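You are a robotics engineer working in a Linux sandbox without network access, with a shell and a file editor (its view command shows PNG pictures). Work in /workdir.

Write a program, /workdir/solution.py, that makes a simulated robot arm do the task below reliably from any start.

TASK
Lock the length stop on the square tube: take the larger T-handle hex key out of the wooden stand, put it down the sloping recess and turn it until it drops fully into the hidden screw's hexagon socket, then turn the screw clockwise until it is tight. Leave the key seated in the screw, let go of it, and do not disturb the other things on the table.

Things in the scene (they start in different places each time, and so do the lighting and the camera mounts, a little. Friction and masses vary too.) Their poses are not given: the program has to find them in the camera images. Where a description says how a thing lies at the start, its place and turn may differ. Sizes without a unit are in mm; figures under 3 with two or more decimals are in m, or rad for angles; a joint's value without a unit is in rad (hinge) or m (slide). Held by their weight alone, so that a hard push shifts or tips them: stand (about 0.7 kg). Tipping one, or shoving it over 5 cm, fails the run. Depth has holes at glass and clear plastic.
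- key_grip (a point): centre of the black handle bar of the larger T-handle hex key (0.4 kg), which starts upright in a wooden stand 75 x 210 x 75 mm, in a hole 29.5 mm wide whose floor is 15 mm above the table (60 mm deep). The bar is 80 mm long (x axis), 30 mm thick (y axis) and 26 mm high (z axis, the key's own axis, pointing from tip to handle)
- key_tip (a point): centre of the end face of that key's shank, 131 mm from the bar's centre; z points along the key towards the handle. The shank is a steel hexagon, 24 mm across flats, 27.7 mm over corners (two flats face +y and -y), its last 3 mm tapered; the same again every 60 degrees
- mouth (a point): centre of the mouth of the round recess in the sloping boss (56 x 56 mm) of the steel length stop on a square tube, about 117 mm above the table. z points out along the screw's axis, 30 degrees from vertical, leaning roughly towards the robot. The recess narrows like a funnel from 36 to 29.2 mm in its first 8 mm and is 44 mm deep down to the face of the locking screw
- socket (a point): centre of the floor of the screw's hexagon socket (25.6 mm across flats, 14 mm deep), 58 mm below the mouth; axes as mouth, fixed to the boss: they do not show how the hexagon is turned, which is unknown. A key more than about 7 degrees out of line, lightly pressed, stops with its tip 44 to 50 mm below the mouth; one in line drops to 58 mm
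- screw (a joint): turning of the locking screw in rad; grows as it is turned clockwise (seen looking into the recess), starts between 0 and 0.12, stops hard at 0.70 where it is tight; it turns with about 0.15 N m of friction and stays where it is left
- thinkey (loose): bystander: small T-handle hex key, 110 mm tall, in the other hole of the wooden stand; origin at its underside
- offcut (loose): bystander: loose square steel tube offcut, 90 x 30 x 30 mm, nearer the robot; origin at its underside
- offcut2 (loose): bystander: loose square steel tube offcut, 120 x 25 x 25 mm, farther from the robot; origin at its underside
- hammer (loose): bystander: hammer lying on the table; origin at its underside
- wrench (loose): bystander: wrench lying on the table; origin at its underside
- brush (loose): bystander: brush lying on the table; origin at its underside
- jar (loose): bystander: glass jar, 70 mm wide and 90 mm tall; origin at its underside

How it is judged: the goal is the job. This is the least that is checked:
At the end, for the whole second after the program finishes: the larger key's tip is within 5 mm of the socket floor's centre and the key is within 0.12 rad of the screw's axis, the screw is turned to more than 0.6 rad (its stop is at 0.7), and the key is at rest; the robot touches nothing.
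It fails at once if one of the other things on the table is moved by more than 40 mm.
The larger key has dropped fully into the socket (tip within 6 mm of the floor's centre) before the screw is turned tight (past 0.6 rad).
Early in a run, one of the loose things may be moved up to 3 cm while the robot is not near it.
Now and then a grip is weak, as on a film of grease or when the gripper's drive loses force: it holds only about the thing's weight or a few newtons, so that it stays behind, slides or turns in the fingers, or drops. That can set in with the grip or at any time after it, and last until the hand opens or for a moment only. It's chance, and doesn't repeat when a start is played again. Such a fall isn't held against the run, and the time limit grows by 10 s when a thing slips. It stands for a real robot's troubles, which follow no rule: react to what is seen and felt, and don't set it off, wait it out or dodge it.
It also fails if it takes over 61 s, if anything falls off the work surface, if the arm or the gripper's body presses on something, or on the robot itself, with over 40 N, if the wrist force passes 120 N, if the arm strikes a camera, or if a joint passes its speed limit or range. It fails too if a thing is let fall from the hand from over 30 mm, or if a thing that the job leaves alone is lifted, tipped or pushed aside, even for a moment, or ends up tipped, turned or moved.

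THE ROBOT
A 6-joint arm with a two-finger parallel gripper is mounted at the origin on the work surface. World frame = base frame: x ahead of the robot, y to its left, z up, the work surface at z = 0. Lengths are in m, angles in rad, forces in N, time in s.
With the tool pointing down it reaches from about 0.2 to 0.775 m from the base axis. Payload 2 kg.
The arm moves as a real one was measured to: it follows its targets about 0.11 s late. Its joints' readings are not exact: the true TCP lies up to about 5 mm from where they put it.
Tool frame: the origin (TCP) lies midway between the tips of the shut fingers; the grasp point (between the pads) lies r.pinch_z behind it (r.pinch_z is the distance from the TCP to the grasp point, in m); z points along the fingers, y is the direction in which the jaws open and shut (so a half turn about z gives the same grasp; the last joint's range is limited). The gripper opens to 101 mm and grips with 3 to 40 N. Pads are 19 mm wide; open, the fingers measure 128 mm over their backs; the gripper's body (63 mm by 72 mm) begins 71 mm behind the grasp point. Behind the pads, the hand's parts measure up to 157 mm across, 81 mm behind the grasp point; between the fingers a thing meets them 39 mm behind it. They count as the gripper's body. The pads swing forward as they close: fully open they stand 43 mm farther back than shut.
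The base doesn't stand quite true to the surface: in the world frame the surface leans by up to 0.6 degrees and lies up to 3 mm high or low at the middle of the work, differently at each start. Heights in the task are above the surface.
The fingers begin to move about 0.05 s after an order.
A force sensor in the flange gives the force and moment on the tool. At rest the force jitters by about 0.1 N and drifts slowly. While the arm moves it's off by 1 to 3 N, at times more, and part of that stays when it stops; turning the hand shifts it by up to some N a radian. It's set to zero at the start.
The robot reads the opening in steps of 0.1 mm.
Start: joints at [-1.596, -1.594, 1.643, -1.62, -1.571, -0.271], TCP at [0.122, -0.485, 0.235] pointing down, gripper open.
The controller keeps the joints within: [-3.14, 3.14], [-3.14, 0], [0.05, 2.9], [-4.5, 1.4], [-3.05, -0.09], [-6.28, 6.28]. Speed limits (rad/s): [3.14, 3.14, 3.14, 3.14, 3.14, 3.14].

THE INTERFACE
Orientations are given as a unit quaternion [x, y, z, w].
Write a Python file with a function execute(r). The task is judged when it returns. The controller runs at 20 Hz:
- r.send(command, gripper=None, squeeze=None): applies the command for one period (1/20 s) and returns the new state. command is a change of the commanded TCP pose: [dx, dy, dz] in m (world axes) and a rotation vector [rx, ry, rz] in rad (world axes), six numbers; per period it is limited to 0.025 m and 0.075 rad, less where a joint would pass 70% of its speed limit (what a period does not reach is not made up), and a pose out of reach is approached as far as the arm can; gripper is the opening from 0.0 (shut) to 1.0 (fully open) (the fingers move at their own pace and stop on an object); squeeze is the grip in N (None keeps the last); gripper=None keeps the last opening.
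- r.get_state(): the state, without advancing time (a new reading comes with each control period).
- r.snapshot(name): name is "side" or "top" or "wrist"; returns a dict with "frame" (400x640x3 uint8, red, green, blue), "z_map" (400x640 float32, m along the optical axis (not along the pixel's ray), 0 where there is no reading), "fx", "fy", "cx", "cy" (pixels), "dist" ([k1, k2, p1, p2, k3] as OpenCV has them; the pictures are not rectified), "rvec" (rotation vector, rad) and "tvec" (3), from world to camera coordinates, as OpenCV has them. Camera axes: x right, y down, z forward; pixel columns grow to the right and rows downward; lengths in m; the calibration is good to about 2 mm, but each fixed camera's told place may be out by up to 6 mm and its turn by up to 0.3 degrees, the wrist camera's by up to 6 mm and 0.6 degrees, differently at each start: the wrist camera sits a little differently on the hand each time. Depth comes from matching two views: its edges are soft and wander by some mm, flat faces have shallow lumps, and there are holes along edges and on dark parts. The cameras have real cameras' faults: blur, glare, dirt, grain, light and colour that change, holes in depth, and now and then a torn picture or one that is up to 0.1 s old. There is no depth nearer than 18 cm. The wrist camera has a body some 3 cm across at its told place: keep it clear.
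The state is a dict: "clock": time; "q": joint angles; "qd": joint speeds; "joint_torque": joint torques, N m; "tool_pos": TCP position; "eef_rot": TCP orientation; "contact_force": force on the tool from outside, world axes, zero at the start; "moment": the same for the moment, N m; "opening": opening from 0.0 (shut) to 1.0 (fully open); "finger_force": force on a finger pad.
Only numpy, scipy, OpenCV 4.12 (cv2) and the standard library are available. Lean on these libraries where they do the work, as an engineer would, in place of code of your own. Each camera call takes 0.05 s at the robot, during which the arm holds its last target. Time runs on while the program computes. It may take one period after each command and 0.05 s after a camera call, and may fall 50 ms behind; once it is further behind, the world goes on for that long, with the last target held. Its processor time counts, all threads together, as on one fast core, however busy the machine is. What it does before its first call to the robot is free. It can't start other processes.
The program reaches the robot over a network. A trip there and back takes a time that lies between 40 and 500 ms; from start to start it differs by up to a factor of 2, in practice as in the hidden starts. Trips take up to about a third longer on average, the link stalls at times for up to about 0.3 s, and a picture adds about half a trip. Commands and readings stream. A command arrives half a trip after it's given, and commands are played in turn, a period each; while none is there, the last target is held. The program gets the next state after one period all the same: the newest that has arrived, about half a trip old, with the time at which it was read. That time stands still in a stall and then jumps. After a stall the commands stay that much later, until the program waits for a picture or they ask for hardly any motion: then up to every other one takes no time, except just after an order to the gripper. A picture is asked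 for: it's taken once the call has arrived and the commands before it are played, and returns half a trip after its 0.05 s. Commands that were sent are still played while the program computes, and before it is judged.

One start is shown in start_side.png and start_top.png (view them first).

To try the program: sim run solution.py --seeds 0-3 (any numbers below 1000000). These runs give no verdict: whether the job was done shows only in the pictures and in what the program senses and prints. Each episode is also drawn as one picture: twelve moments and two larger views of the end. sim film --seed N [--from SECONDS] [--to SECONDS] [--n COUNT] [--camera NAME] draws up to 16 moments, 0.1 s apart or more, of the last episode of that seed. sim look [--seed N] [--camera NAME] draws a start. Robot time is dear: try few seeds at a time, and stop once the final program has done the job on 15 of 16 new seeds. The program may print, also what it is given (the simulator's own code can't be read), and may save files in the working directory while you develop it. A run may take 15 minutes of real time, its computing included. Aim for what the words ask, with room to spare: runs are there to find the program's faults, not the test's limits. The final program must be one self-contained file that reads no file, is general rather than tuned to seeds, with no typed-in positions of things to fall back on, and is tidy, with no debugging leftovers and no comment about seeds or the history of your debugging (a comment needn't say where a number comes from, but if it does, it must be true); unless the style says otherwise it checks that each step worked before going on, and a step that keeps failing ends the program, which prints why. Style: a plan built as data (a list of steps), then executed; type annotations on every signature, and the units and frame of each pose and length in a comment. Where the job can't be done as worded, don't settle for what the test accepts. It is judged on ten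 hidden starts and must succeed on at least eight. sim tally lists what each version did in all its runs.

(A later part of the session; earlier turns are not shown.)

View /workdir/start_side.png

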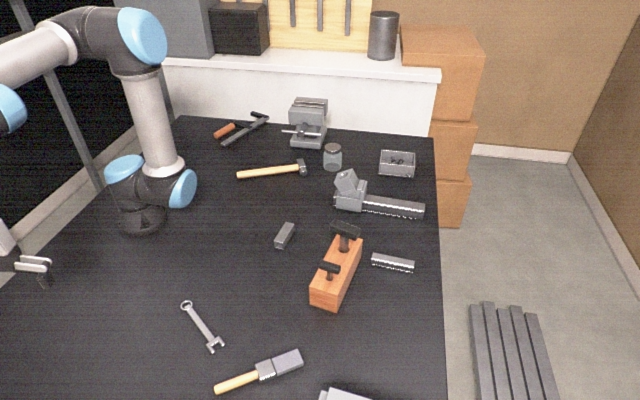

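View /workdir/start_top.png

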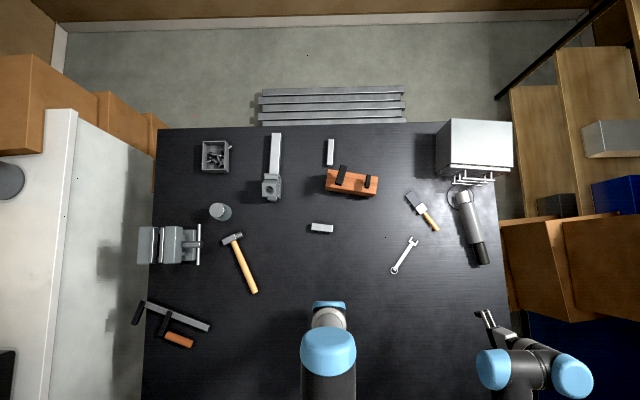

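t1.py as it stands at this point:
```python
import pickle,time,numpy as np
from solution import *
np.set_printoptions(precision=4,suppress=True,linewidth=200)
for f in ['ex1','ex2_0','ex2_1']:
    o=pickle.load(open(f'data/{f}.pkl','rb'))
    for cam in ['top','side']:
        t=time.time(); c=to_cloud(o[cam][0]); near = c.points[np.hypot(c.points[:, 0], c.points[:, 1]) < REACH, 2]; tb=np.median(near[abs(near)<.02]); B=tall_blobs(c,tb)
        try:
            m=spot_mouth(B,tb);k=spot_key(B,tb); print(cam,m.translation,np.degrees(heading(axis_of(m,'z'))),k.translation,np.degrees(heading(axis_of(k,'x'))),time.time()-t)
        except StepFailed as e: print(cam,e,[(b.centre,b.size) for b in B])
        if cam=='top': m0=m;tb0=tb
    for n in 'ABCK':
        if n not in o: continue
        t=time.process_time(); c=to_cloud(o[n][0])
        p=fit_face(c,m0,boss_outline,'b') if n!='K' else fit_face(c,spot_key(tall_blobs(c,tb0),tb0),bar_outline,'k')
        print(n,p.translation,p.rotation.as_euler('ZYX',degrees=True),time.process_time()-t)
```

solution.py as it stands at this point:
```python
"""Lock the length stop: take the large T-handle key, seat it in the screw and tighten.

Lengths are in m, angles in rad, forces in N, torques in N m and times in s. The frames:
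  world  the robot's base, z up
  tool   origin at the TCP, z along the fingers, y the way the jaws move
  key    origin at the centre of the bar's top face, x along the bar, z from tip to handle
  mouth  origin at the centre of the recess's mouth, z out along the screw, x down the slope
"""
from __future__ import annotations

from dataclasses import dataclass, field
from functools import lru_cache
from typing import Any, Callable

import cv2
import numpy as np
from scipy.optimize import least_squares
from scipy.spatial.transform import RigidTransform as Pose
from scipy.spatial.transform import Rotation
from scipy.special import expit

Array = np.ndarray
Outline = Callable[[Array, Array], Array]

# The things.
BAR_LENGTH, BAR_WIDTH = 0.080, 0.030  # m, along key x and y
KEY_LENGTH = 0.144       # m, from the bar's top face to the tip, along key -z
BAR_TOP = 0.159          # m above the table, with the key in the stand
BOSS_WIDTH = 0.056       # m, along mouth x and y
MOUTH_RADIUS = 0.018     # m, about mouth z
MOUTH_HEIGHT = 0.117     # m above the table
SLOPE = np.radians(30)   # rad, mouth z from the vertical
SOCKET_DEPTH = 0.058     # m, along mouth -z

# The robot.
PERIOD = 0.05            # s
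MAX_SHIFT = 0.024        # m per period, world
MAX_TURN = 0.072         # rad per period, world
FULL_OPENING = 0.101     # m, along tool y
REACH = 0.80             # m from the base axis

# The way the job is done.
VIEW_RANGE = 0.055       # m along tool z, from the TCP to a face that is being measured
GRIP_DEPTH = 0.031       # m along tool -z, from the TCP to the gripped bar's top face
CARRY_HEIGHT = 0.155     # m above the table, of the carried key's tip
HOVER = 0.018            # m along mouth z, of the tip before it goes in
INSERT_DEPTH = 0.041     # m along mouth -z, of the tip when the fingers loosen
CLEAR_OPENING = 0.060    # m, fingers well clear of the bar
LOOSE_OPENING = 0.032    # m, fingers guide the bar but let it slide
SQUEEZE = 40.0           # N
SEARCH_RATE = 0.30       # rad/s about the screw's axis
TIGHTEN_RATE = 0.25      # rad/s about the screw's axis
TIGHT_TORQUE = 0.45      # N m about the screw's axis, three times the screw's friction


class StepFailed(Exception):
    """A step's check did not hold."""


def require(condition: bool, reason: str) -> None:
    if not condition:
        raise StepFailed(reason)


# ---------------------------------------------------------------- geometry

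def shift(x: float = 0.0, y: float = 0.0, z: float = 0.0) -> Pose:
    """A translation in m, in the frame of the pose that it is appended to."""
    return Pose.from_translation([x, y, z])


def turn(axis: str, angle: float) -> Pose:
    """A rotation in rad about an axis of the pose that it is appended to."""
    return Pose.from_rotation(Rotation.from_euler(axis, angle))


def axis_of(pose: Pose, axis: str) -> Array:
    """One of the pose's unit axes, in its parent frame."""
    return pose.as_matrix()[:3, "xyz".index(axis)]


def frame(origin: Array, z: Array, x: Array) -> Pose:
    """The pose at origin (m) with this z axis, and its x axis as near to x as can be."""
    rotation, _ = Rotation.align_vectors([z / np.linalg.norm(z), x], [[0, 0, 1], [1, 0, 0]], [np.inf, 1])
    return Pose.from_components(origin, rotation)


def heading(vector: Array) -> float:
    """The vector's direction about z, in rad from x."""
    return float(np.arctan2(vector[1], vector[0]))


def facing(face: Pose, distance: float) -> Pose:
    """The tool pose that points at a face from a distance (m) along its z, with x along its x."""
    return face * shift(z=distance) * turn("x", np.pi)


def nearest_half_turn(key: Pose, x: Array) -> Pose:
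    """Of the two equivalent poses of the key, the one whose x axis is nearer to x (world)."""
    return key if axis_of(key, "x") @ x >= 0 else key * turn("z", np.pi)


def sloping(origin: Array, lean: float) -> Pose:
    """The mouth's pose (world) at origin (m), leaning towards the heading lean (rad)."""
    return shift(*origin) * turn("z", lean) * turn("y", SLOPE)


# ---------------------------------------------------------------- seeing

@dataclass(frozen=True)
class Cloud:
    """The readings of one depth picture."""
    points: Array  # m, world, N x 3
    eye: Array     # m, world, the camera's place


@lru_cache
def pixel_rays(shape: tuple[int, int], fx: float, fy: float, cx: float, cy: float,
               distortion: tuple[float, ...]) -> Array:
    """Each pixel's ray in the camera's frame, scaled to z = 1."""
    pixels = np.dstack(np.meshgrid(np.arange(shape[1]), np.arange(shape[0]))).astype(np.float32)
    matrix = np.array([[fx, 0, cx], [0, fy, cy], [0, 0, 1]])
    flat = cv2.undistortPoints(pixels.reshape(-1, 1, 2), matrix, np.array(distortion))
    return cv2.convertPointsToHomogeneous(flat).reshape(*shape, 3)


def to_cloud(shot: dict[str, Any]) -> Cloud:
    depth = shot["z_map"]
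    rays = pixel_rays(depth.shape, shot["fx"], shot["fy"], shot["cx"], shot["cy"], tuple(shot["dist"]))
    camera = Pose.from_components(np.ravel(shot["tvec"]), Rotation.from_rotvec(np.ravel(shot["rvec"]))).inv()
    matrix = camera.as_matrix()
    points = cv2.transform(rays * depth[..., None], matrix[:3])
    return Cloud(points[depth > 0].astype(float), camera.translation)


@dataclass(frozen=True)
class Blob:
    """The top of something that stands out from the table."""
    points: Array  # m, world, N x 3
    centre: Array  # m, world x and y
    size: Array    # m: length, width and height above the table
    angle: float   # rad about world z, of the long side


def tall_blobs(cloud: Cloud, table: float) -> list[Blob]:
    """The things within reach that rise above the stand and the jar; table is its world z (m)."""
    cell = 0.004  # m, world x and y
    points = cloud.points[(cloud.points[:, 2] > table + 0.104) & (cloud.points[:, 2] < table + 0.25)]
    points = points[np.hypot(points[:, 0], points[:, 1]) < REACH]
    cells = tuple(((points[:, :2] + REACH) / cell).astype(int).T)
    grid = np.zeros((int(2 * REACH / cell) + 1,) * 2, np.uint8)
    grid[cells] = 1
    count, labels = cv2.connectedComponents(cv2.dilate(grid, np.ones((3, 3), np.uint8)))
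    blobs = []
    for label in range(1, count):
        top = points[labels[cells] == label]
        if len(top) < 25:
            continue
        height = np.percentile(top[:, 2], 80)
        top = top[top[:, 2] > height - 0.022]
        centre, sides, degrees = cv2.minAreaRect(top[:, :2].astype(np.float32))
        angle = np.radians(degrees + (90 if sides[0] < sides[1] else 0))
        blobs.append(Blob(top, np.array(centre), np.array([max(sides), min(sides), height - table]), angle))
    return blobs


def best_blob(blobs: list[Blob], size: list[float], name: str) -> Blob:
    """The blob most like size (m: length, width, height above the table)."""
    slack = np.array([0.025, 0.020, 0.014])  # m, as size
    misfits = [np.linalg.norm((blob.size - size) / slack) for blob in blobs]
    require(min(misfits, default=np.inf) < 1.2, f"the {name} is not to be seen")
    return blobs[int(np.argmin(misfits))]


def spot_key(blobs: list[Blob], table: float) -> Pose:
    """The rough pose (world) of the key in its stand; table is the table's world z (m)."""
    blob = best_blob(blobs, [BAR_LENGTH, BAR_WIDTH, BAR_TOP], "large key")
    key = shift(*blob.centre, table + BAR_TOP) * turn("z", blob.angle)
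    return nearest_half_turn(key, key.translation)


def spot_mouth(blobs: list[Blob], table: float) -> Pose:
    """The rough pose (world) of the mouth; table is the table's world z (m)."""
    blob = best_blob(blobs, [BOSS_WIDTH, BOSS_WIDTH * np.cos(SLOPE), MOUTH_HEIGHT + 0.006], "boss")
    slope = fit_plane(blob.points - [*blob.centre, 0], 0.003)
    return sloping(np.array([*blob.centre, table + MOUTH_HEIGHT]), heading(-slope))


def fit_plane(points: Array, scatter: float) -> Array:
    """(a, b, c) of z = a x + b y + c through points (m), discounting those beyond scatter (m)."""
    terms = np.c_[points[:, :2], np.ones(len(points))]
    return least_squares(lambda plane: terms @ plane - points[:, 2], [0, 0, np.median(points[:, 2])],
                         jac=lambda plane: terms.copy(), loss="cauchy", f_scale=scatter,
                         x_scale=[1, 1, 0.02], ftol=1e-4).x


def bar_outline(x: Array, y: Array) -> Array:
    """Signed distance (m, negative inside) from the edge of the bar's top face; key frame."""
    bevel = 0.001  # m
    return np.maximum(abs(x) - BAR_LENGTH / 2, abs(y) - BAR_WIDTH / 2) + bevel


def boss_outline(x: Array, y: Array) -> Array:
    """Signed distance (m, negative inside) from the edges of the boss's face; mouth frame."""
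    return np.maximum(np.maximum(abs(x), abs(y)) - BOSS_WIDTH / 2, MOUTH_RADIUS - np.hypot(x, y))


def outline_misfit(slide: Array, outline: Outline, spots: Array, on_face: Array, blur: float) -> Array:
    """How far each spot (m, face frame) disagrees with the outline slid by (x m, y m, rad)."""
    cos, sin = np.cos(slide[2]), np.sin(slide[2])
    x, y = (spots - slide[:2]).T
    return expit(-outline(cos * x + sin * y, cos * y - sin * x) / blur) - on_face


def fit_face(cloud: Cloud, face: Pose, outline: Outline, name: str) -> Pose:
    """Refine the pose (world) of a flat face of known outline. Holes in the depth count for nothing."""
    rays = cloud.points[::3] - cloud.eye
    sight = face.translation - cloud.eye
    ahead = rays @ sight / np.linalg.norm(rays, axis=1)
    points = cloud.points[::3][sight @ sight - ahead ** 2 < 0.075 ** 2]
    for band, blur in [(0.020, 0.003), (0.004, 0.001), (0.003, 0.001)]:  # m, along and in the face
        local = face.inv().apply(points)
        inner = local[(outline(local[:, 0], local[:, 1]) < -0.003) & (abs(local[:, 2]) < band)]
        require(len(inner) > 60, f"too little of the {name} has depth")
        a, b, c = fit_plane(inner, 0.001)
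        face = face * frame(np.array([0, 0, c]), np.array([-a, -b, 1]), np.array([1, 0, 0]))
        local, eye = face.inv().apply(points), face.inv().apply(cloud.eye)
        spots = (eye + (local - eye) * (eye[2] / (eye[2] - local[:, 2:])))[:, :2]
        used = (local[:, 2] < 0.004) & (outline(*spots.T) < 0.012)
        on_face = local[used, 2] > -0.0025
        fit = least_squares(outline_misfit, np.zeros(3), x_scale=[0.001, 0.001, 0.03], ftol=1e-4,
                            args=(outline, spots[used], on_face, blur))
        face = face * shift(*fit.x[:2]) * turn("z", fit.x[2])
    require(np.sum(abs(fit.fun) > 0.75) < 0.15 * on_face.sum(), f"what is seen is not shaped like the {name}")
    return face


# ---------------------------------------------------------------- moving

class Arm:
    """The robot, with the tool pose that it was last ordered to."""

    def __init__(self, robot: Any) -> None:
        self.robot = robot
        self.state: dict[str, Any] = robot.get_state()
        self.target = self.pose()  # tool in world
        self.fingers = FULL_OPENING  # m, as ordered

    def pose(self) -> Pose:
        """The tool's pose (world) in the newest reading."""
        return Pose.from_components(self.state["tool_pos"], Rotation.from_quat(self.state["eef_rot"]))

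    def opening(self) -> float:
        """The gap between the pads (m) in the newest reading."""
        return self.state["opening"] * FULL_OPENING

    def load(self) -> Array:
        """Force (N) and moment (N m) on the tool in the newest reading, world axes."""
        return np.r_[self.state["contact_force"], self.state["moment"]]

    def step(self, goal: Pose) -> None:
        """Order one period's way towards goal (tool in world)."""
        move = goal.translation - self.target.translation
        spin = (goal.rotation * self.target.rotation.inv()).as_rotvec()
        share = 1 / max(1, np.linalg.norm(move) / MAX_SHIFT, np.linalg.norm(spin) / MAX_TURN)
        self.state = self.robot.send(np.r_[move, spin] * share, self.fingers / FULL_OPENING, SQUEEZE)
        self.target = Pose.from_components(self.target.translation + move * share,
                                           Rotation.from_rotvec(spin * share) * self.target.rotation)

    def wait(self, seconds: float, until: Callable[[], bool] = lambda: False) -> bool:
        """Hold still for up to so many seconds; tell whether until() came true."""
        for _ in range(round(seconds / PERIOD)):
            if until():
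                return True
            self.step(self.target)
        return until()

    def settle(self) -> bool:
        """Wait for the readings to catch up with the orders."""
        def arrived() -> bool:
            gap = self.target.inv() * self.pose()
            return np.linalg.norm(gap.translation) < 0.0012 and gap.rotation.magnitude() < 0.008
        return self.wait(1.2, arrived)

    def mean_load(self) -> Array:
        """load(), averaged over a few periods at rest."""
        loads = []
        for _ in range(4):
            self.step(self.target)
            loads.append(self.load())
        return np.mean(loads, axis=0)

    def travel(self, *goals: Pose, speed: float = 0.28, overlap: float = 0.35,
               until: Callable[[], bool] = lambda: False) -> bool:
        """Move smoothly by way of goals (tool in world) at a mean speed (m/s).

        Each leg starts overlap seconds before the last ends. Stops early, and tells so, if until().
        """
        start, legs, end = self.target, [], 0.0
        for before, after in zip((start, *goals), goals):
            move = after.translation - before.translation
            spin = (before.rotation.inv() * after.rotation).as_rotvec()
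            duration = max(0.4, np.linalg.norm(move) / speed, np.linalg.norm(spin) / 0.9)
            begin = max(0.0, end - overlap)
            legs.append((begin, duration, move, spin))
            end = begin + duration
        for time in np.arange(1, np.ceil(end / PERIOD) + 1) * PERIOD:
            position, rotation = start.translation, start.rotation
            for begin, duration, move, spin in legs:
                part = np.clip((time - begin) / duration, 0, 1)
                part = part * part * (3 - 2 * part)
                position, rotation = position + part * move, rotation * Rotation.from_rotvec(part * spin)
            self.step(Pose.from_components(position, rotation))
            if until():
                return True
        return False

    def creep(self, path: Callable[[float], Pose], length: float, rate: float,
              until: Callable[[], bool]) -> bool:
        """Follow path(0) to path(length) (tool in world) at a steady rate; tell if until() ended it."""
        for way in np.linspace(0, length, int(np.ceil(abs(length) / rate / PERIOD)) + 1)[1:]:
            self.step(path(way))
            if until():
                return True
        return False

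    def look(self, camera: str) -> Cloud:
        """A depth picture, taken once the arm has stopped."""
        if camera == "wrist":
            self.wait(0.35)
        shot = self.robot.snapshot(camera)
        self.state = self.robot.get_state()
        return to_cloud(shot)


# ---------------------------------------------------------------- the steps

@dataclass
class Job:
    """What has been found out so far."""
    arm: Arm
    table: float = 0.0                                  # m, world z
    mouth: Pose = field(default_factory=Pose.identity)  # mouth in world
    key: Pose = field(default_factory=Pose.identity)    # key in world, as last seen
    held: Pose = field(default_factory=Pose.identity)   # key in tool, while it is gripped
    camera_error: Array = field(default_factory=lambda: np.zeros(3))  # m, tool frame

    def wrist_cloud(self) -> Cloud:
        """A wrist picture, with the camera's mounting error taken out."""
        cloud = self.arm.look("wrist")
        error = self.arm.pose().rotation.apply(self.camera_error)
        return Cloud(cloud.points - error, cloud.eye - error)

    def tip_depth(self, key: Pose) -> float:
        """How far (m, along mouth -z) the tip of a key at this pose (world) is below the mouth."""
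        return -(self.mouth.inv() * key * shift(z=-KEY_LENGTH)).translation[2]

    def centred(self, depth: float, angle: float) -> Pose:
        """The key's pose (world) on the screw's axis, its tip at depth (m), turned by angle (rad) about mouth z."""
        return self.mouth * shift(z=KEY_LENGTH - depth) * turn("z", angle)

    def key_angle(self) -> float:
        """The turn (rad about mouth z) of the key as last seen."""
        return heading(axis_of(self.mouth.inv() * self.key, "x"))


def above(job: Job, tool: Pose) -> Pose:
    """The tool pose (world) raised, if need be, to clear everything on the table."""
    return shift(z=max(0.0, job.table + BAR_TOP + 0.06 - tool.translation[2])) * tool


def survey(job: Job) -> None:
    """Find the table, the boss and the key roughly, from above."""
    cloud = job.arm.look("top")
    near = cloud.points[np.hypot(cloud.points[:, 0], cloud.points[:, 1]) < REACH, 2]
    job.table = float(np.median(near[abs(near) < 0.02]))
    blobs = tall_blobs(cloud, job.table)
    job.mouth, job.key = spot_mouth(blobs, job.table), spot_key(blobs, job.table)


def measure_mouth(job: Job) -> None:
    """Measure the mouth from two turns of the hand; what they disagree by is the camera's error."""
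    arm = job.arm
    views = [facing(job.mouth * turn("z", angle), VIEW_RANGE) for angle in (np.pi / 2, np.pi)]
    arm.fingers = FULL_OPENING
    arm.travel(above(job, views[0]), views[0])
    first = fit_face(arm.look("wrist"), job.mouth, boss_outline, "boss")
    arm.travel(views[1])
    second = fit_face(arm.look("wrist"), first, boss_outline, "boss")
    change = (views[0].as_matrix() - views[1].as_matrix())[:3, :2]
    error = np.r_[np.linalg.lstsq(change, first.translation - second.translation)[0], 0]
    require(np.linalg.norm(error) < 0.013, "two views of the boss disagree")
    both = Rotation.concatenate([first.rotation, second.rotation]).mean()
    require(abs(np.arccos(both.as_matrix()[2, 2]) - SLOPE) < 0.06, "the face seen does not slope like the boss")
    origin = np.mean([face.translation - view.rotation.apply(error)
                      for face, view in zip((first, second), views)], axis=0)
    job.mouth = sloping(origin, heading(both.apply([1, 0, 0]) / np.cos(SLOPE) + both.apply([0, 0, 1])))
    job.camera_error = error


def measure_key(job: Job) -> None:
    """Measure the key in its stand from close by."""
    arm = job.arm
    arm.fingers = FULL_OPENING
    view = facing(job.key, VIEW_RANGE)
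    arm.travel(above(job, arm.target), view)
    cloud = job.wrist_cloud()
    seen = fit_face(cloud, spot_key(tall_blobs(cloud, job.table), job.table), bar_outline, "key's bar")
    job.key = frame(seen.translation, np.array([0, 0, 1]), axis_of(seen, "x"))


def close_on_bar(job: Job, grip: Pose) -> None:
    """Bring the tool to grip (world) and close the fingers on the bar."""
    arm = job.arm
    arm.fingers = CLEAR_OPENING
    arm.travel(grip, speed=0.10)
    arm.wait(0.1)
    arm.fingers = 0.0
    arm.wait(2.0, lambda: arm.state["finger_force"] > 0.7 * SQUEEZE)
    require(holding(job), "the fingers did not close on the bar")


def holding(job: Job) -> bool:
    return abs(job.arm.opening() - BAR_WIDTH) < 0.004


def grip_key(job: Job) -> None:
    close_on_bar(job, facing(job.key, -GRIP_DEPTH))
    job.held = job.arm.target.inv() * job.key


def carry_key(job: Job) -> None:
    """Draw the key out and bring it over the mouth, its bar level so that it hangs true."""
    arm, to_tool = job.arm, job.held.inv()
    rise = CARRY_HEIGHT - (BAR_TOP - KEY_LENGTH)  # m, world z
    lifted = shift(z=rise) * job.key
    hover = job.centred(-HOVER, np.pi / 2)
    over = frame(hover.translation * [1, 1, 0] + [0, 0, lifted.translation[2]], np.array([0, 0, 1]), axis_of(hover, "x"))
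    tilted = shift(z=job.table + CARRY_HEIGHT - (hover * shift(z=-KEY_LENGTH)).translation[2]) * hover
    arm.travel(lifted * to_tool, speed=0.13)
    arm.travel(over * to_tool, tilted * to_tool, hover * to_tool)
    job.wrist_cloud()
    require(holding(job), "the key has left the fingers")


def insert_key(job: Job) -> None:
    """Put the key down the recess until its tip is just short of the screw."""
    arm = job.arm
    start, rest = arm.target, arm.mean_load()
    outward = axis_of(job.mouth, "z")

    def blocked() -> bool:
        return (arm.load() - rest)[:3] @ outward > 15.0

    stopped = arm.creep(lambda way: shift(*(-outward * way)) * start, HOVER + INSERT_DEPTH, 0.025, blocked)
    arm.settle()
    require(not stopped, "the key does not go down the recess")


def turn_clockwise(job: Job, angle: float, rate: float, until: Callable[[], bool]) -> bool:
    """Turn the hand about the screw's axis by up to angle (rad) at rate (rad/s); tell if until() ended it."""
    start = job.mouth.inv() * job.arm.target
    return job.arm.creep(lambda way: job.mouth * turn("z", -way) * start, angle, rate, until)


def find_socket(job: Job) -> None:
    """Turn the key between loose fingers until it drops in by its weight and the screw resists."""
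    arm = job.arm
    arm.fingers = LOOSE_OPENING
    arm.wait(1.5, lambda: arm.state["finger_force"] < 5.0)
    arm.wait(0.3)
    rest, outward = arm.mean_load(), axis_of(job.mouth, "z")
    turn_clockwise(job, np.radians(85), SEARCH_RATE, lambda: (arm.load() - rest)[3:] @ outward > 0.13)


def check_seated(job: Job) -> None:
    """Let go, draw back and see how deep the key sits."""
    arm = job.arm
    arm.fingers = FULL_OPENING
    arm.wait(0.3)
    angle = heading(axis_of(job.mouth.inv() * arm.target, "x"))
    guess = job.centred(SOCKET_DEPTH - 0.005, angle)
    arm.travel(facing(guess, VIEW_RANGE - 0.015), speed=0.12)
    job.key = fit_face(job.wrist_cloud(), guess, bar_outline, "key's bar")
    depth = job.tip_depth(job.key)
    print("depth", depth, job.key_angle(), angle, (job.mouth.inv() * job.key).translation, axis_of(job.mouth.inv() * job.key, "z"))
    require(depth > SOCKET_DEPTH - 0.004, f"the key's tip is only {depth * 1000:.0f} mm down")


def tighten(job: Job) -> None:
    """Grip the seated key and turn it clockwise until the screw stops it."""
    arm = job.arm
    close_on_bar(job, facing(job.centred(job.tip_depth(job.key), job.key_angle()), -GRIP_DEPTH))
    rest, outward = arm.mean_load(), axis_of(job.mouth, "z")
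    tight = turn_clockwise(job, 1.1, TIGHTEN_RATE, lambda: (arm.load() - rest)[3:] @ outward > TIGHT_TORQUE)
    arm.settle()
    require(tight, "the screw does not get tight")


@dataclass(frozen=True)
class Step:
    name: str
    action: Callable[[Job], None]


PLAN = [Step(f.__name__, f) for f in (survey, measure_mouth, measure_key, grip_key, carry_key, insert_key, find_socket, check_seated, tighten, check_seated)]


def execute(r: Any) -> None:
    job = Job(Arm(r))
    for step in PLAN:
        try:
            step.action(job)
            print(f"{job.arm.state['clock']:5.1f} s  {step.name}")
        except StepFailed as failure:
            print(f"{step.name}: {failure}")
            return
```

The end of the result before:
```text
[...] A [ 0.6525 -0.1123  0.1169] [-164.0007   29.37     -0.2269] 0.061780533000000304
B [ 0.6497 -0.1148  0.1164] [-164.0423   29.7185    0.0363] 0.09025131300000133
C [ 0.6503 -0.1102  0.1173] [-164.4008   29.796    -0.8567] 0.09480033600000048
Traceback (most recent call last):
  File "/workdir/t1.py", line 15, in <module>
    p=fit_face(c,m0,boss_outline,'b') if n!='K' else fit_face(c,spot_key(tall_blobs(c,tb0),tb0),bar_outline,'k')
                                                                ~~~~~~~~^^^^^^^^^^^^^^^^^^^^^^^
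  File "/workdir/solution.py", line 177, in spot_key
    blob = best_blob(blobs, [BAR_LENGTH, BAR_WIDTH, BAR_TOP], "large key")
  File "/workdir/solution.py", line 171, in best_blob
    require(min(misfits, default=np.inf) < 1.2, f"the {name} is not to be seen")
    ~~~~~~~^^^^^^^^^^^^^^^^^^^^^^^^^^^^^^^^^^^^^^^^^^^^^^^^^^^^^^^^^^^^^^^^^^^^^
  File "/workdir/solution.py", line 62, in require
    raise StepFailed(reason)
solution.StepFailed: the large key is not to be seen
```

```bash
cd /workdir; cat > t2.py <<'E'
import pickle,time,numpy as np
from solution import *
np.set_printoptions(precision=4,suppress=True,linewidth=200)
for f in ['ex2_0','ex2_1']:
    o=pickle.load(open(f'data/{f}.pkl','rb'))
    for cam in ['top','K']:
        t=time.process_time();c=to_cloud(o[cam][0]);t1=time.process_time(); B=tall_blobs(c,0.0); print(t1-t,time.process_time()-t1)
        for b in B: print(cam,len(b.points),b.centre,b.size,np.degrees(b.angle))
E
python3 t2.py
```

```text
0.28380982899999996 0.00925332599999984
top 186 [0.1805 0.0003] [0.1082 0.0605 0.2422] 88.90076446533203
top 1053 [0.4237 0.6295] [0.1452 0.1367 0.171 ] 88.45528411865234
top 55 [ 0.6173 -0.2129] [0.0504 0.0267 0.1285] 14.681766510009766
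top 105 [ 0.6388 -0.1028] [0.0802 0.0261 0.1632] 165.39017486572266
top 163 [0.6476 0.2355] [0.063  0.0584 0.127 ] 165.0442886352539
0.30133751499999994 0.007054831000000039
K 2509 [ 0.6618 -0.204 ] [0.1384 0.0771 0.1206] 160.50494384765625
K 5910 [ 0.6401 -0.0961] [0.0888 0.0324 0.1563] 165.8598403930664
K 34 [ 0.7057 -0.0368] [0.0671 0.0218 0.245 ] 168.70682525634766
0.26984119400000006 0.009320906999999767
top 210 [0.1662 0.0024] [0.1109 0.0625 0.2419] 84.24969482421875
top 969 [0.4129 0.6395] [0.1487 0.1292 0.1635] 93.42306852340698
top 46 [0.622  0.0475] [0.0451 0.0166 0.12  ] 152.5406379699707
top 106 [0.6312 0.1569] [0.073  0.027  0.1571] 157.42335510253906
top 104 [ 0.6516 -0.1041] [0.0561 0.0522 0.1214] 10.014269828796387
0.023976863999999765 0.012341311000000132
K 5811 [0.6688 0.1407] [0.1488 0.0312 0.159 ] 165.34477996826172
K 2448 [0.6804 0.0289] [0.1715 0.0852 0.1255] 141.89789199829102
K 3261 [ 0.6695 -0.0949] [0.0802 0.0426 0.1253] 152.13488006591797
K 36 [0.6876 0.223 ] [0.0553 0.0253 0.2459] 163.9906463623047
```

```bash
cd /workdir; python3 - <<'E'
s=open('solution.py').read()
old=s[s.index("        centre, sides, degrees = cv2.minAreaRect"):s.index("    return blobs\n")]
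new='''        _, axes = cv2.PCACompute(top[:, :2].copy(), None)
        low, high = np.percentile(top[:, :2] @ axes.T, [2, 98], axis=0)
        blobs.append(Blob(top, (low + high) / 2 @ axes, np.r_[high - low, height - table], heading(axes[0])))
'''
s=s.replace(old,new).replace("points[:, 2] < table + 0.25","points[:, 2] < table + 0.19")
open('solution.py','w').write(s)
E
python3 t2.py; python3 t1.py
```

```text
0.10955899099999988 0.013835613000000135
top 28 [0.1941 0.0416] [0.0497 0.0243 0.1864] -37.28078863046216
top 1053 [0.41   0.6156] [0.165  0.1196 0.171 ] 124.75111015935293
top 55 [ 0.6162 -0.2117] [0.0486 0.0224 0.1285] 12.63427343556273
top 105 [ 0.6361 -0.1017] [0.0725 0.0239 0.1632] -14.242492267962813
top 163 [0.6454 0.2349] [0.0615 0.0634 0.127 ] 111.4359695738285
0.2544531459999999 0.008832208999999924
K 2452 [ 0.6156 -0.2047] [0.05   0.0215 0.1205] 9.788068121264526
K 5910 [ 0.6345 -0.096 ] [0.0757 0.0279 0.1563] -14.449809541861429
0.013444572000000043 0.009843494000000064
top 25 [0.1908 0.0304] [0.0694 0.0241 0.1883] 122.61048488575861
top 969 [0.3984 0.6282] [0.1582 0.1166 0.1635] 121.05668951994875
top 46 [0.6211 0.0476] [0.0429 0.0164 0.12  ] -24.225871891404964
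top 106 [0.6297 0.1578] [0.0664 0.026  0.1571] -22.04596034179022
top 104 [ 0.6552 -0.101 ] [0.0531 0.0518 0.1214] 125.85458211142071
0.012417330999999976 0.010385092000000151
K 5806 [0.6342 0.1491] [0.0756 0.0272 0.159 ] -14.021558715570407
K 2344 [0.6256 0.0387] [0.0518 0.0207 0.1254] -21.911669209909938
K 3261 [ 0.6619 -0.0944] [0.0612 0.0341 0.1253] -8.319290402131516
top [0.6033 0.1712 0.122 ] 174.13304107422263 [ 0.6326 -0.0019  0.164 ] 55.20681909345275 0.15737652778625488
side [0.6023 0.1682 0.1227] 169.05428545466862 [ 0.6254 -0.004   0.1647] 62.89624401174774 0.2550926208496094
top [0.6472 0.235  0.1211] 175.19696249754958 [ 0.6361 -0.1017  0.1631] -14.242492267962813 0.18838739395141602
side [0.6501 0.2353 0.1152] -164.76423401123748 [ 0.6382 -0.0953  0.1572] -19.98171915972005 0.22191810607910156
A [0.6336 0.24   0.1161] [166.5096  29.7513  -0.2381] 0.4500632910000002
B [0.6313 0.2392 0.1171] [167.8768  29.4836   0.7523] 0.05032090999999994
C [0.6269 0.2427 0.1141] [165.2894  29.3811  -0.5609] 0.061172152000000146
K [ 0.6353 -0.0972  0.1558] [-15.2198   0.3302   0.5773] 0.049587614
top [ 0.6552 -0.101   0.1176] -148.50800971501482 [0.6297 0.1578 0.1596] -22.045960341790224 0.021520376205444336
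side [ 0.6661 -0.1095  0.1185] -161.20646891651262 [0.6375 0.1539 0.1605] -16.990094968483245 0.02305746078491211
A [ 0.6525 -0.1123  0.117 ] [-163.9992   29.7167   -0.5898] 0.06684742199999993
B [ 0.6497 -0.1148  0.1164] [-164.0428   29.7185    0.036 ] 0.055634471999999935
C [ 0.6503 -0.1102  0.1173] [-164.4038   29.7972   -0.8552] 0.08194240899999983
K [0.6351 0.1489 0.1585] [-14.2012   0.4667  -0.6521] 0.06381175100000025
```

```bash
cd /workdir; python3 - <<'E'
s=open('solution.py').read()
s=s.replace("    points = points[np.hypot(points[:, 0], points[:, 1]) < REACH]\n","    radius = np.hypot(points[:, 0], points[:, 1])\n    points = points[(radius > NEAREST) & (radius < REACH)]\n")
s=s.replace("REACH = 0.80             # m from the base axis","NEAREST, REACH = 0.25, 0.80  # m from the base axis, the bounds of the work")
open('solution.py','w').write(s)
E
cat > dev.sh <<'E'
cat solution.py devhead.py $2 > dev.py; sim run dev.py --seeds $1
E
bash dev.sh 0-1
```

```text
seed 0: ran (28.97 s, 0.34 s of it while the program computed)
  peaks (forces smoothed over 0.04 s; joint_speed as a share of its limit): {'wrist_N': 6.52, 'joint_speed': 0.61}
  printed:
      0.1 s  survey
      6.0 s  measure_mouth
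      8.0 s  measure_key
      9.4 s  grip_key
     14.5 s  carry_key
     17.3 s  insert_key
     18.8 s  find_socket
    depth 0.05810699866829652 1.5103126822434183 1.3160487743573415 [ 0.00346039 -0.00150224  0.08583309] [ 0.02617367 -0.01211809  0.99958396]
     20.1 s  check_seated
     26.1 s  tighten
    depth 0.0581135615471359 0.9257784456784315 0.510312682243419 [ 0.0034726  -0.00119761  0.08583781] [ 0.02340311 -0.01129393  0.99966231]
     27.6 s  check_seated
    log 587_175 cam [-0.0021  0.0019  0.    ]
seed 1: ran (26.37 s, 0.28 s of it while the program computed)
  peaks (forces smoothed over 0.04 s; joint_speed as a share of its limit): {'wrist_N': 7.13, 'joint_speed': 0.62}
  printed:
      0.1 s  survey
      5.4 s  measure_mouth
      7.2 s  measure_key
      8.6 s  grip_key
     11.7 s  carry_key
     14.4 s  insert_key
     18.1 s  find_socket
    depth 0.05817273110347777 0.8594390241707469 0.6716873181917574 [ 0.00397972 -0.00038119  0.08576872] [ 0.02847262 -0.00152255  0.99959341]
     19.4 s  check_seated
     23.5 s  tighten
    depth 0.05812107025528304 0.37725272931800485 0.2469390241707471 [ 0.00364008 -0.00100643  0.08584594] [0.02101459 0.0040573  0.99977094]
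     25.0 s  check_seated
    log 648_112 cam [-0.001  -0.0033  0.    ]
seed 0 drawn, picture: /workdir/pics/film_7_0.png
seed 1 drawn, picture: /workdir/pics/film_7_1.png
2 run
```

```bash
cd /workdir; cat > L.py <<'E'
import pickle,sys,numpy as np
from scipy.spatial.transform import Rotation as R
np.set_printoptions(precision=2,suppress=True,linewidth=220,floatmode='fixed')
o=pickle.load(open(f'data/run_{sys.argv[1]}.pkl','rb')); M=o['info']['mouth']; Rm=M[:3,:3]
t0,t1,st=[float(x) for x in sys.argv[2:5]]; last=None
for i,(w,c,g,s) in enumerate(o['log']):
    if not t0<=s['clock']<=t1: continue
    if w!=last or i%int(st)==0:
        p=Rm.T@(s['tool_pos']-M[:3,3])*1000; x=Rm.T@R.from_quat(s['eef_rot']).apply([1,0,0])
        print(f"{s['clock']:5.2f} {w[-38:].replace('/step',''):34s}",p.round(1),f"{np.arctan2(x[1],x[0]):6.3f}",Rm.T@s['contact_force'],Rm.T@s['moment'],f"{g*101:.0f} {s['opening']*101:.1f} {s['finger_force']:.1f}")
    last=w
E
python3 L.py 648_112 11.5 25 3
```

View /workdir/pics/film_7_1.png

```text
11.52 carry_key/wrist_cloud/look/wait    [  0.60  -0.10 130.60]  1.570 [ 2.74  0.03 -1.87] [ 0.01 -1.72 -0.01] 0 29.0 36.6
11.72 insert_key/mean_load               [  0.60  -0.20 130.60]  1.570 [ 2.94 -0.06 -1.94] [ 0.02 -1.72 -0.01] 0 29.0 36.6
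11.83 insert_key/mean_load               [  0.60  -0.10 130.60]  1.570 [ 3.01 -0.10 -2.10] [ 0.01 -1.72 -0.01] 0 29.0 36.6
11.92 insert_key/creep                   [  0.60  -0.10 130.60]  1.570 [ 3.21 -0.24 -1.98] [ 0.02 -1.72 -0.01] 0 29.0 36.6
11.98 insert_key/creep                   [  0.60  -0.10 130.60]  1.570 [ 2.95  0.00 -2.25] [ 0.01 -1.74 -0.01] 0 29.0 36.6
12.13 insert_key/creep                   [  0.50  -0.10 128.70]  1.570 [ 3.42 -0.21 -2.02] [ 0.02 -1.73 -0.02] 0 29.0 36.6
12.28 insert_key/creep                   [  0.60  -0.10 125.10]  1.570 [ 3.56 -0.61 -1.41] [ 0.04 -1.74 -0.03] 0 29.0 36.6
12.43 insert_key/creep                   [  0.60  -0.10 121.60]  1.570 [ 3.38 -0.34 -0.78] [ 0.03 -1.73 -0.02] 0 29.0 36.6
12.58 insert_key/creep                   [  0.60  -0.20 117.70]  1.570 [ 3.07 -1.32 -1.72] [ 0.02 -1.72 -0.02] 0 29.0 36.6
12.73 insert_key/creep                   [  0.60  -0.10 114.00]  1.570 [ 3.47 -0.46 -0.68] [ 0.04 -1.73 -0.02] 0 29.0 36.6
12.88 insert_key/creep                   [  0.60  -0.20 110.50]  1.570 [ 3.42 -0.57 -2.16] [ 0.02 -1.72 -0.02] 0 29.0 36.6
13.03 insert_key/creep                   [  0.60  -0.20 106.60]  1.570 [ 3.27 -0.00 -1.00] [ 0.03 -1.73 -0.01] 0 29.0 36.6
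13.18 insert_key/creep                   [  0.60  -0.20 102.90]  1.570 [ 3.66 -0.58 -1.44] [ 0.06 -1.66 -0.04] 0 29.0 36.6
13.33 insert_key/creep                   [ 0.40 -0.10 99.40]  1.570 [ 2.05 -0.09 -2.00] [ 0.24 -1.36 -0.02] 0 29.0 36.6
13.47 insert_key/creep                   [ 0.40 -0.10 95.90]  1.570 [ 2.37 -0.16 -1.22] [ 0.26 -1.32 -0.01] 0 29.0 36.7
13.62 insert_key/creep                   [ 0.40 -0.10 92.20]  1.570 [ 2.68  0.25 -2.16] [ 0.25 -1.33 -0.03] 0 29.0 36.7
13.78 insert_key/creep                   [ 0.40 -0.10 88.30]  1.570 [ 2.97  0.16 -2.42] [ 0.25 -1.33 -0.02] 0 29.0 36.7
13.93 insert_key/creep                   [ 0.40 -0.10 84.80]  1.570 [ 3.40 -0.44 -2.42] [ 0.24 -1.37 -0.04] 0 29.0 36.7
14.07 insert_key/creep                   [ 0.40 -0.10 81.10]  1.570 [ 2.55 -0.39 -1.51] [ 0.25 -1.40 -0.03] 0 29.0 36.7
14.23 insert_key/creep                   [ 0.50 -0.10 77.20]  1.570 [ 2.28 -0.11 -1.28] [ 0.26 -1.43 -0.02] 0 29.0 36.6
14.32 insert_key/settle/wait             [ 0.50 -0.10 75.00]  1.570 [ 3.29 -0.23 -1.31] [ 0.26 -1.46 -0.02] 0 29.0 36.6
14.38 insert_key/settle/wait             [ 0.50 -0.10 73.80]  1.570 [ 3.66 -0.11 -1.30] [ 0.26 -1.47 -0.03] 0 29.0 36.6
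14.47 find_socket/wait                   [ 0.50 -0.10 72.00]  1.570 [ 3.48 -0.34 -2.25] [ 0.30 -1.38 -0.03] 32 29.0 36.6
14.53 find_socket/wait                   [ 0.50 -0.10 71.80]  1.570 [ 3.64 -0.35 -2.00] [ 0.29 -1.42 -0.03] 32 29.0 36.6
14.68 find_socket/wait                   [ 0.10 -0.00 71.90]  1.571 [ 2.13 -1.07  0.97] [-0.02 -1.06 -0.03] 32 32.0 0.2
14.83 find_socket/wait                   [ 0.10 -0.00 71.90]  1.571 [ 2.00 -1.03  1.13] [-0.01 -1.05 -0.02] 32 32.0 0.2
14.93 find_socket/mean_load              [ 0.10 -0.00 71.90]  1.571 [ 2.03 -0.86  1.22] [-0.00 -1.07 -0.03] 32 32.0 0.2
14.98 find_socket/mean_load              [ 0.10 -0.00 71.90]  1.571 [ 1.90 -1.25  1.10] [-0.00 -1.06 -0.03] 32 32.0 0.2
15.12 find_socket/turn_clockwise/creep   [ 0.10 -0.00 71.90]  1.571 [ 2.01 -1.01  1.27] [-0.01 -1.06 -0.03] 32 32.0 0.2
15.28 find_socket/turn_clockwise/creep   [ 0.10 -0.00 71.90]  1.561 [ 2.79 -1.42  0.70] [ 0.02 -1.07 -0.03] 32 32.0 0.3
15.43 find_socket/turn_clockwise/creep   [ 0.10  0.00 71.90]  1.521 [1.70 0.43 1.84] [ 0.08 -1.09 -0.01] 32 32.0 0.3
15.53 find_socket/turn_clockwise/creep   [ 0.10  0.00 72.00]  1.488 [ 2.85 -0.41  0.97] [ 0.09 -1.10 -0.02] 32 32.0 0.3
15.72 find_socket/turn_clockwise/creep   [ 0.10 -0.00 71.90]  1.437 [ 3.50 -0.28  1.19] [ 0.08 -1.12 -0.04] 32 32.0 0.3
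15.88 find_socket/turn_clockwise/creep   [ 0.10 -0.00 71.90]  1.396 [4.01 0.09 1.68] [ 0.06 -1.12 -0.05] 32 32.0 0.3
16.02 find_socket/turn_clockwise/creep   [ 0.10 -0.00 71.90]  1.351 [ 3.83 -0.11  2.43] [ 0.03 -1.11 -0.04] 32 32.0 0.3
16.18 find_socket/turn_clockwise/creep   [ 0.10 -0.00 71.90]  1.306 [ 4.08 -0.50  1.88] [ 0.04 -1.14 -0.03] 32 32.0 0.3
16.32 find_socket/turn_clockwise/creep   [ 0.10 -0.00 71.90]  1.261 [ 3.58 -0.38  0.96] [ 0.07 -1.15 -0.03] 32 32.0 0.3
16.48 find_socket/turn_clockwise/creep   [ 0.10  0.00 71.90]  1.216 [ 5.19 -0.00  0.94] [ 0.09 -1.16 -0.05] 32 32.0 0.3
16.63 find_socket/turn_clockwise/creep   [ 0.20 -0.00 71.90]  1.169 [ 4.55 -0.51  1.17] [ 0.08 -1.18 -0.04] 32 32.0 0.3
16.77 find_socket/turn_clockwise/creep   [ 0.20 -0.00 71.90]  1.126 [4.87 0.60 0.60] [ 0.06 -1.16 -0.03] 32 32.0 0.4
16.92 find_socket/turn_clockwise/creep   [ 0.20 -0.00 71.90]  1.084 [4.90 0.36 0.91] [ 0.03 -1.17 -0.04] 32 32.0 0.4
17.07 find_socket/turn_clockwise/creep   [ 0.20 -0.00 71.90]  1.036 [5.57 0.13 0.63] [ 0.01 -1.17 -0.04] 32 32.0 0.4
17.23 find_socket/turn_clockwise/creep   [ 0.10 -0.00 71.90]  0.989 [ 6.02 -0.50  1.12] [-0.04 -1.22 -0.07] 32 32.0 0.3
17.37 find_socket/turn_clockwise/creep   [ 0.10 -0.00 71.90]  0.949 [5.90 0.31 0.02] [-0.03 -1.16 -0.04] 32 32.0 0.3
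17.52 find_socket/turn_clockwise/creep   [ 0.20 -0.00 71.90]  0.904 [6.04 0.13 0.82] [ 0.00 -1.21 -0.03] 32 32.0 0.4
17.68 find_socket/turn_clockwise/creep   [ 0.20 -0.00 71.90]  0.854 [ 7.25 -0.62  0.93] [-0.01 -1.23 -0.05] 32 32.0 0.4
17.82 find_socket/turn_clockwise/creep   [ 0.20 -0.00 71.90]  0.812 [ 6.13 -1.33  0.86] [ 0.00 -1.21  0.05] 32 32.1 2.1
17.98 find_socket/turn_clockwise/creep   [ 0.20 -0.10 71.90]  0.764 [ 8.10 -0.80  0.85] [ 0.02 -1.24  0.10] 32 32.1 3.0
18.13 check_seated/wait                  [ 0.20 -0.00 71.90]  0.719 [ 7.01 -0.39  0.79] [ 0.03 -1.24  0.11] 101 32.1 3.0
18.27 check_seated/wait                  [ 0.20 -0.00 71.90]  0.681 [ 6.48 -0.58  1.53] [-0.01 -1.10 -0.02] 101 35.1 0.2
18.43 check_seated/travel                [-0.00 -0.00 72.00]  0.672 [ 6.89 -0.65  2.54] [-0.00 -0.96 -0.04] 101 54.1 0.0
18.58 check_seated/travel                [ 0.10 -0.00 72.60]  0.672 [ 7.01 -0.65  1.18] [-0.01 -0.94 -0.06] 101 74.2 0.0
18.73 check_seated/travel                [ 0.30 -0.10 83.60]  0.671 [6.73 1.04 0.60] [ 0.01 -0.94 -0.04] 101 90.7 0.0
18.88 check_seated/travel                [ -0.00   0.10 109.20]  0.672 [6.49 0.07 2.76] [ 0.01 -0.93 -0.03] 101 100.9 0.0
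18.93 heck_seated/wrist_cloud/look/wait  [ -0.10   0.10 115.80]  0.672 [ 6.49 -0.79  2.30] [ 0.00 -0.93 -0.04] 101 101.0 0.0
19.02 heck_seated/wrist_cloud/look/wait  [ -0.30   0.20 127.20]  0.672 [ 7.36 -0.93  2.18] [-0.00 -0.90 -0.05] 101 101.0 0.0
19.17 heck_seated/wrist_cloud/look/wait  [ -0.10   0.10 130.90]  0.672 [ 7.01 -0.20  1.75] [ 0.01 -0.93 -0.05] 101 101.0 0.0
19.42 tighten/close_on_bar/travel        [ -0.00  -0.00 131.00]  0.672 [ 6.49 -0.29  0.91] [ 0.00 -0.91 -0.05] 60 101.0 0.0
19.48 tighten/close_on_bar/travel        [ -0.00  -0.00 131.00]  0.672 [ 6.42 -0.43  1.06] [ 0.00 -0.93 -0.04] 60 101.0 0.0
19.62 tighten/close_on_bar/travel        [ -0.10   0.10 127.60]  0.681 [ 6.86 -0.87  2.61] [ 0.00 -0.91 -0.06] 60 91.9 0.0
19.77 tighten/close_on_bar/travel        [ -0.20   0.20 114.50]  0.713 [6.07 0.70 1.43] [ 0.00 -0.92 -0.05] 60 74.2 0.0
19.93 tighten/close_on_bar/travel        [-0.10  0.10 92.70]  0.766 [ 7.01 -0.05  0.88] [ 0.02 -0.91 -0.05] 60 60.0 0.0
20.07 tighten/close_on_bar/travel        [ 0.00  0.00 73.80]  0.813 [ 7.20 -0.31  2.59] [ 0.02 -0.94 -0.05] 60 60.0 0.0
20.22 tighten/close_on_bar/wait          [ 0.20 -0.10 59.00]  0.848 [ 6.44 -1.03  1.53] [ 0.02 -0.95 -0.06] 60 60.0 0.0
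20.37 tighten/close_on_bar/wait          [ 0.10 -0.10 55.00]  0.858 [ 5.87 -0.45  1.04] [ 0.01 -0.93 -0.06] 0 60.0 0.0
20.52 tighten/close_on_bar/wait          [ 0.00 -0.00 54.80]  0.859 [ 5.81 -0.51  0.88] [ 0.02 -0.93 -0.05] 0 46.5 0.0
20.67 tighten/close_on_bar/wait          [ 0.00 -0.00 54.90]  0.859 [ 7.96 -2.45 11.48] [-1.02 -1.97 -0.06] 0 29.1 35.7
20.73 tighten/mean_load                  [-0.00 -0.00 55.00]  0.859 [ 8.04 -1.81  8.49] [-0.80 -1.85 -0.05] 0 29.1 34.6
20.82 tighten/mean_load                  [ 0.00 -0.00 55.00]  0.859 [ 7.75 -1.98  8.25] [-0.79 -1.84 -0.05] 0 29.1 34.6
20.92 tighten/turn_clockwise/creep       [-0.00 -0.00 55.00]  0.859 [ 8.02 -1.94  8.20] [-0.79 -1.83 -0.05] 0 29.1 34.6
20.97 tighten/turn_clockwise/creep       [-0.00 -0.00 55.00]  0.859 [ 7.62 -1.87  8.12] [-0.80 -1.84 -0.06] 0 29.1 34.6
21.12 tighten/turn_clockwise/creep       [-0.00 -0.00 55.00]  0.839 [ 8.22 -1.86  8.12] [-0.76 -1.87  0.04] 0 29.1 34.7
21.27 tighten/turn_clockwise/creep       [ 0.10 -0.10 54.90]  0.805 [ 7.61 -2.48  3.89] [-0.55 -1.60  0.10] 0 29.2 27.9
21.42 tighten/turn_clockwise/creep       [ 0.10 -0.10 54.90]  0.768 [ 7.29 -2.01  4.91] [-0.53 -1.57  0.10] 0 29.3 26.8
21.57 tighten/turn_clockwise/creep       [ 0.10 -0.10 54.80]  0.731 [ 7.49 -1.31  4.40] [-0.52 -1.53  0.11] 0 29.3 26.8
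21.71 tighten/turn_clockwise/creep       [ 0.10 -0.10 54.80]  0.695 [ 8.31 -2.30  4.69] [-0.53 -1.49  0.09] 0 29.3 26.8
21.88 tighten/turn_clockwise/creep       [ 0.00 -0.10 54.90]  0.654 [ 7.75 -2.21  5.23] [-0.66 -1.47  0.10] 0 29.0 36.2
22.02 tighten/turn_clockwise/creep       [-0.00 -0.10 54.90]  0.618 [ 8.66 -2.57  4.43] [-0.66 -1.40  0.11] 0 29.0 36.1
22.18 tighten/turn_clockwise/creep       [-0.10 -0.10 54.90]  0.579 [ 8.12 -3.19  4.08] [-0.65 -1.33  0.12] 0 29.0 36.1
22.32 tighten/turn_clockwise/creep       [-0.10 -0.10 54.90]  0.543 [ 7.72 -2.19  4.53] [-0.64 -1.28  0.12] 0 29.0 36.1
22.47 tighten/turn_clockwise/creep       [-0.10 -0.10 54.90]  0.506 [ 7.86 -2.68  4.69] [-0.61 -1.26  0.12] 0 29.0 36.1
22.62 tighten/turn_clockwise/creep       [-0.10 -0.10 54.90]  0.466 [ 8.73 -3.35  5.06] [-0.57 -1.29  0.11] 0 29.0 36.1
22.77 tighten/turn_clockwise/creep       [-0.00 -0.10 54.90]  0.429 [ 7.35 -2.76  4.44] [-0.54 -1.33  0.13] 0 29.0 36.1
22.92 tighten/turn_clockwise/creep       [-0.00 -0.10 54.90]  0.393 [ 8.17 -3.54  4.30] [-0.52 -1.38  0.10] 0 29.0 36.1
23.07 tighten/turn_clockwise/creep       [ 0.00 -0.10 54.90]  0.354 [ 9.24 -4.50  4.96] [-0.45 -1.48  0.10] 0 29.0 36.1
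23.22 tighten/turn_clockwise/creep       [ 0.00 -0.00 54.90]  0.318 [ 8.62 -2.40  3.72] [-0.43 -1.53  0.28] 0 29.0 36.2
23.36 tighten/settle/wait                [ 0.00 -0.00 54.90]  0.283 [10.28 -3.11  4.94] [-0.40 -1.62  0.55] 0 29.0 36.4
23.52 tighten/settle/wait                [ 0.00 -0.00 54.90]  0.252 [ 9.87 -3.42  3.93] [-0.35 -1.65  0.74] 0 29.0 36.7
23.57 check_seated/wait                  [ 0.00 -0.00 54.90]  0.250 [10.31 -3.99  4.10] [-0.37 -1.65  0.76] 101 29.0 36.7
23.66 check_seated/wait                  [ 0.00 -0.00 54.90]  0.248 [ 9.29 -2.46 -4.87] [-0.09 -1.23  0.48] 101 29.7 14.3
23.82 check_seated/wait                  [ 0.00 -0.00 54.80]  0.247 [ 8.13 -2.17  1.33] [-0.02 -0.96 -0.04] 101 49.9 0.0
23.87 check_seated/travel                [ 0.00  0.00 54.80]  0.247 [ 8.49 -2.59  1.65] [-0.02 -0.95 -0.03] 101 55.2 0.0
23.97 check_seated/travel                [ 0.10  0.00 55.00]  0.247 [ 8.02 -2.89  1.30] [-0.01 -0.97 -0.04] 101 67.9 0.0
24.12 check_seated/travel                [ 0.30 -0.10 62.60]  0.247 [ 8.08 -2.64  0.29] [-0.02 -0.94 -0.03] 101 86.5 0.0
24.26 check_seated/travel                [ 0.10 -0.00 82.70]  0.247 [ 7.85 -2.06  2.15] [-0.01 -0.96 -0.04] 101 98.7 0.0
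24.43 check_seated/travel                [ -0.10   0.10 110.90]  0.247 [ 8.37 -1.13  1.12] [-0.01 -0.94 -0.02] 101 101.0 0.0
24.52 heck_seated/wrist_cloud/look/wait  [ -0.20   0.20 123.90]  0.247 [ 8.19 -1.95  0.49] [-0.02 -0.92 -0.02] 101 101.0 0.0
24.57 heck_seated/wrist_cloud/look/wait  [ -0.30   0.20 127.80]  0.247 [ 8.74 -2.17  1.76] [-0.01 -0.93 -0.04] 101 101.0 0.0
24.71 heck_seated/wrist_cloud/look/wait  [ -0.10   0.10 130.90]  0.247 [ 8.43 -2.95  1.16] [-0.02 -0.96 -0.04] 101 101.0 0.0
```

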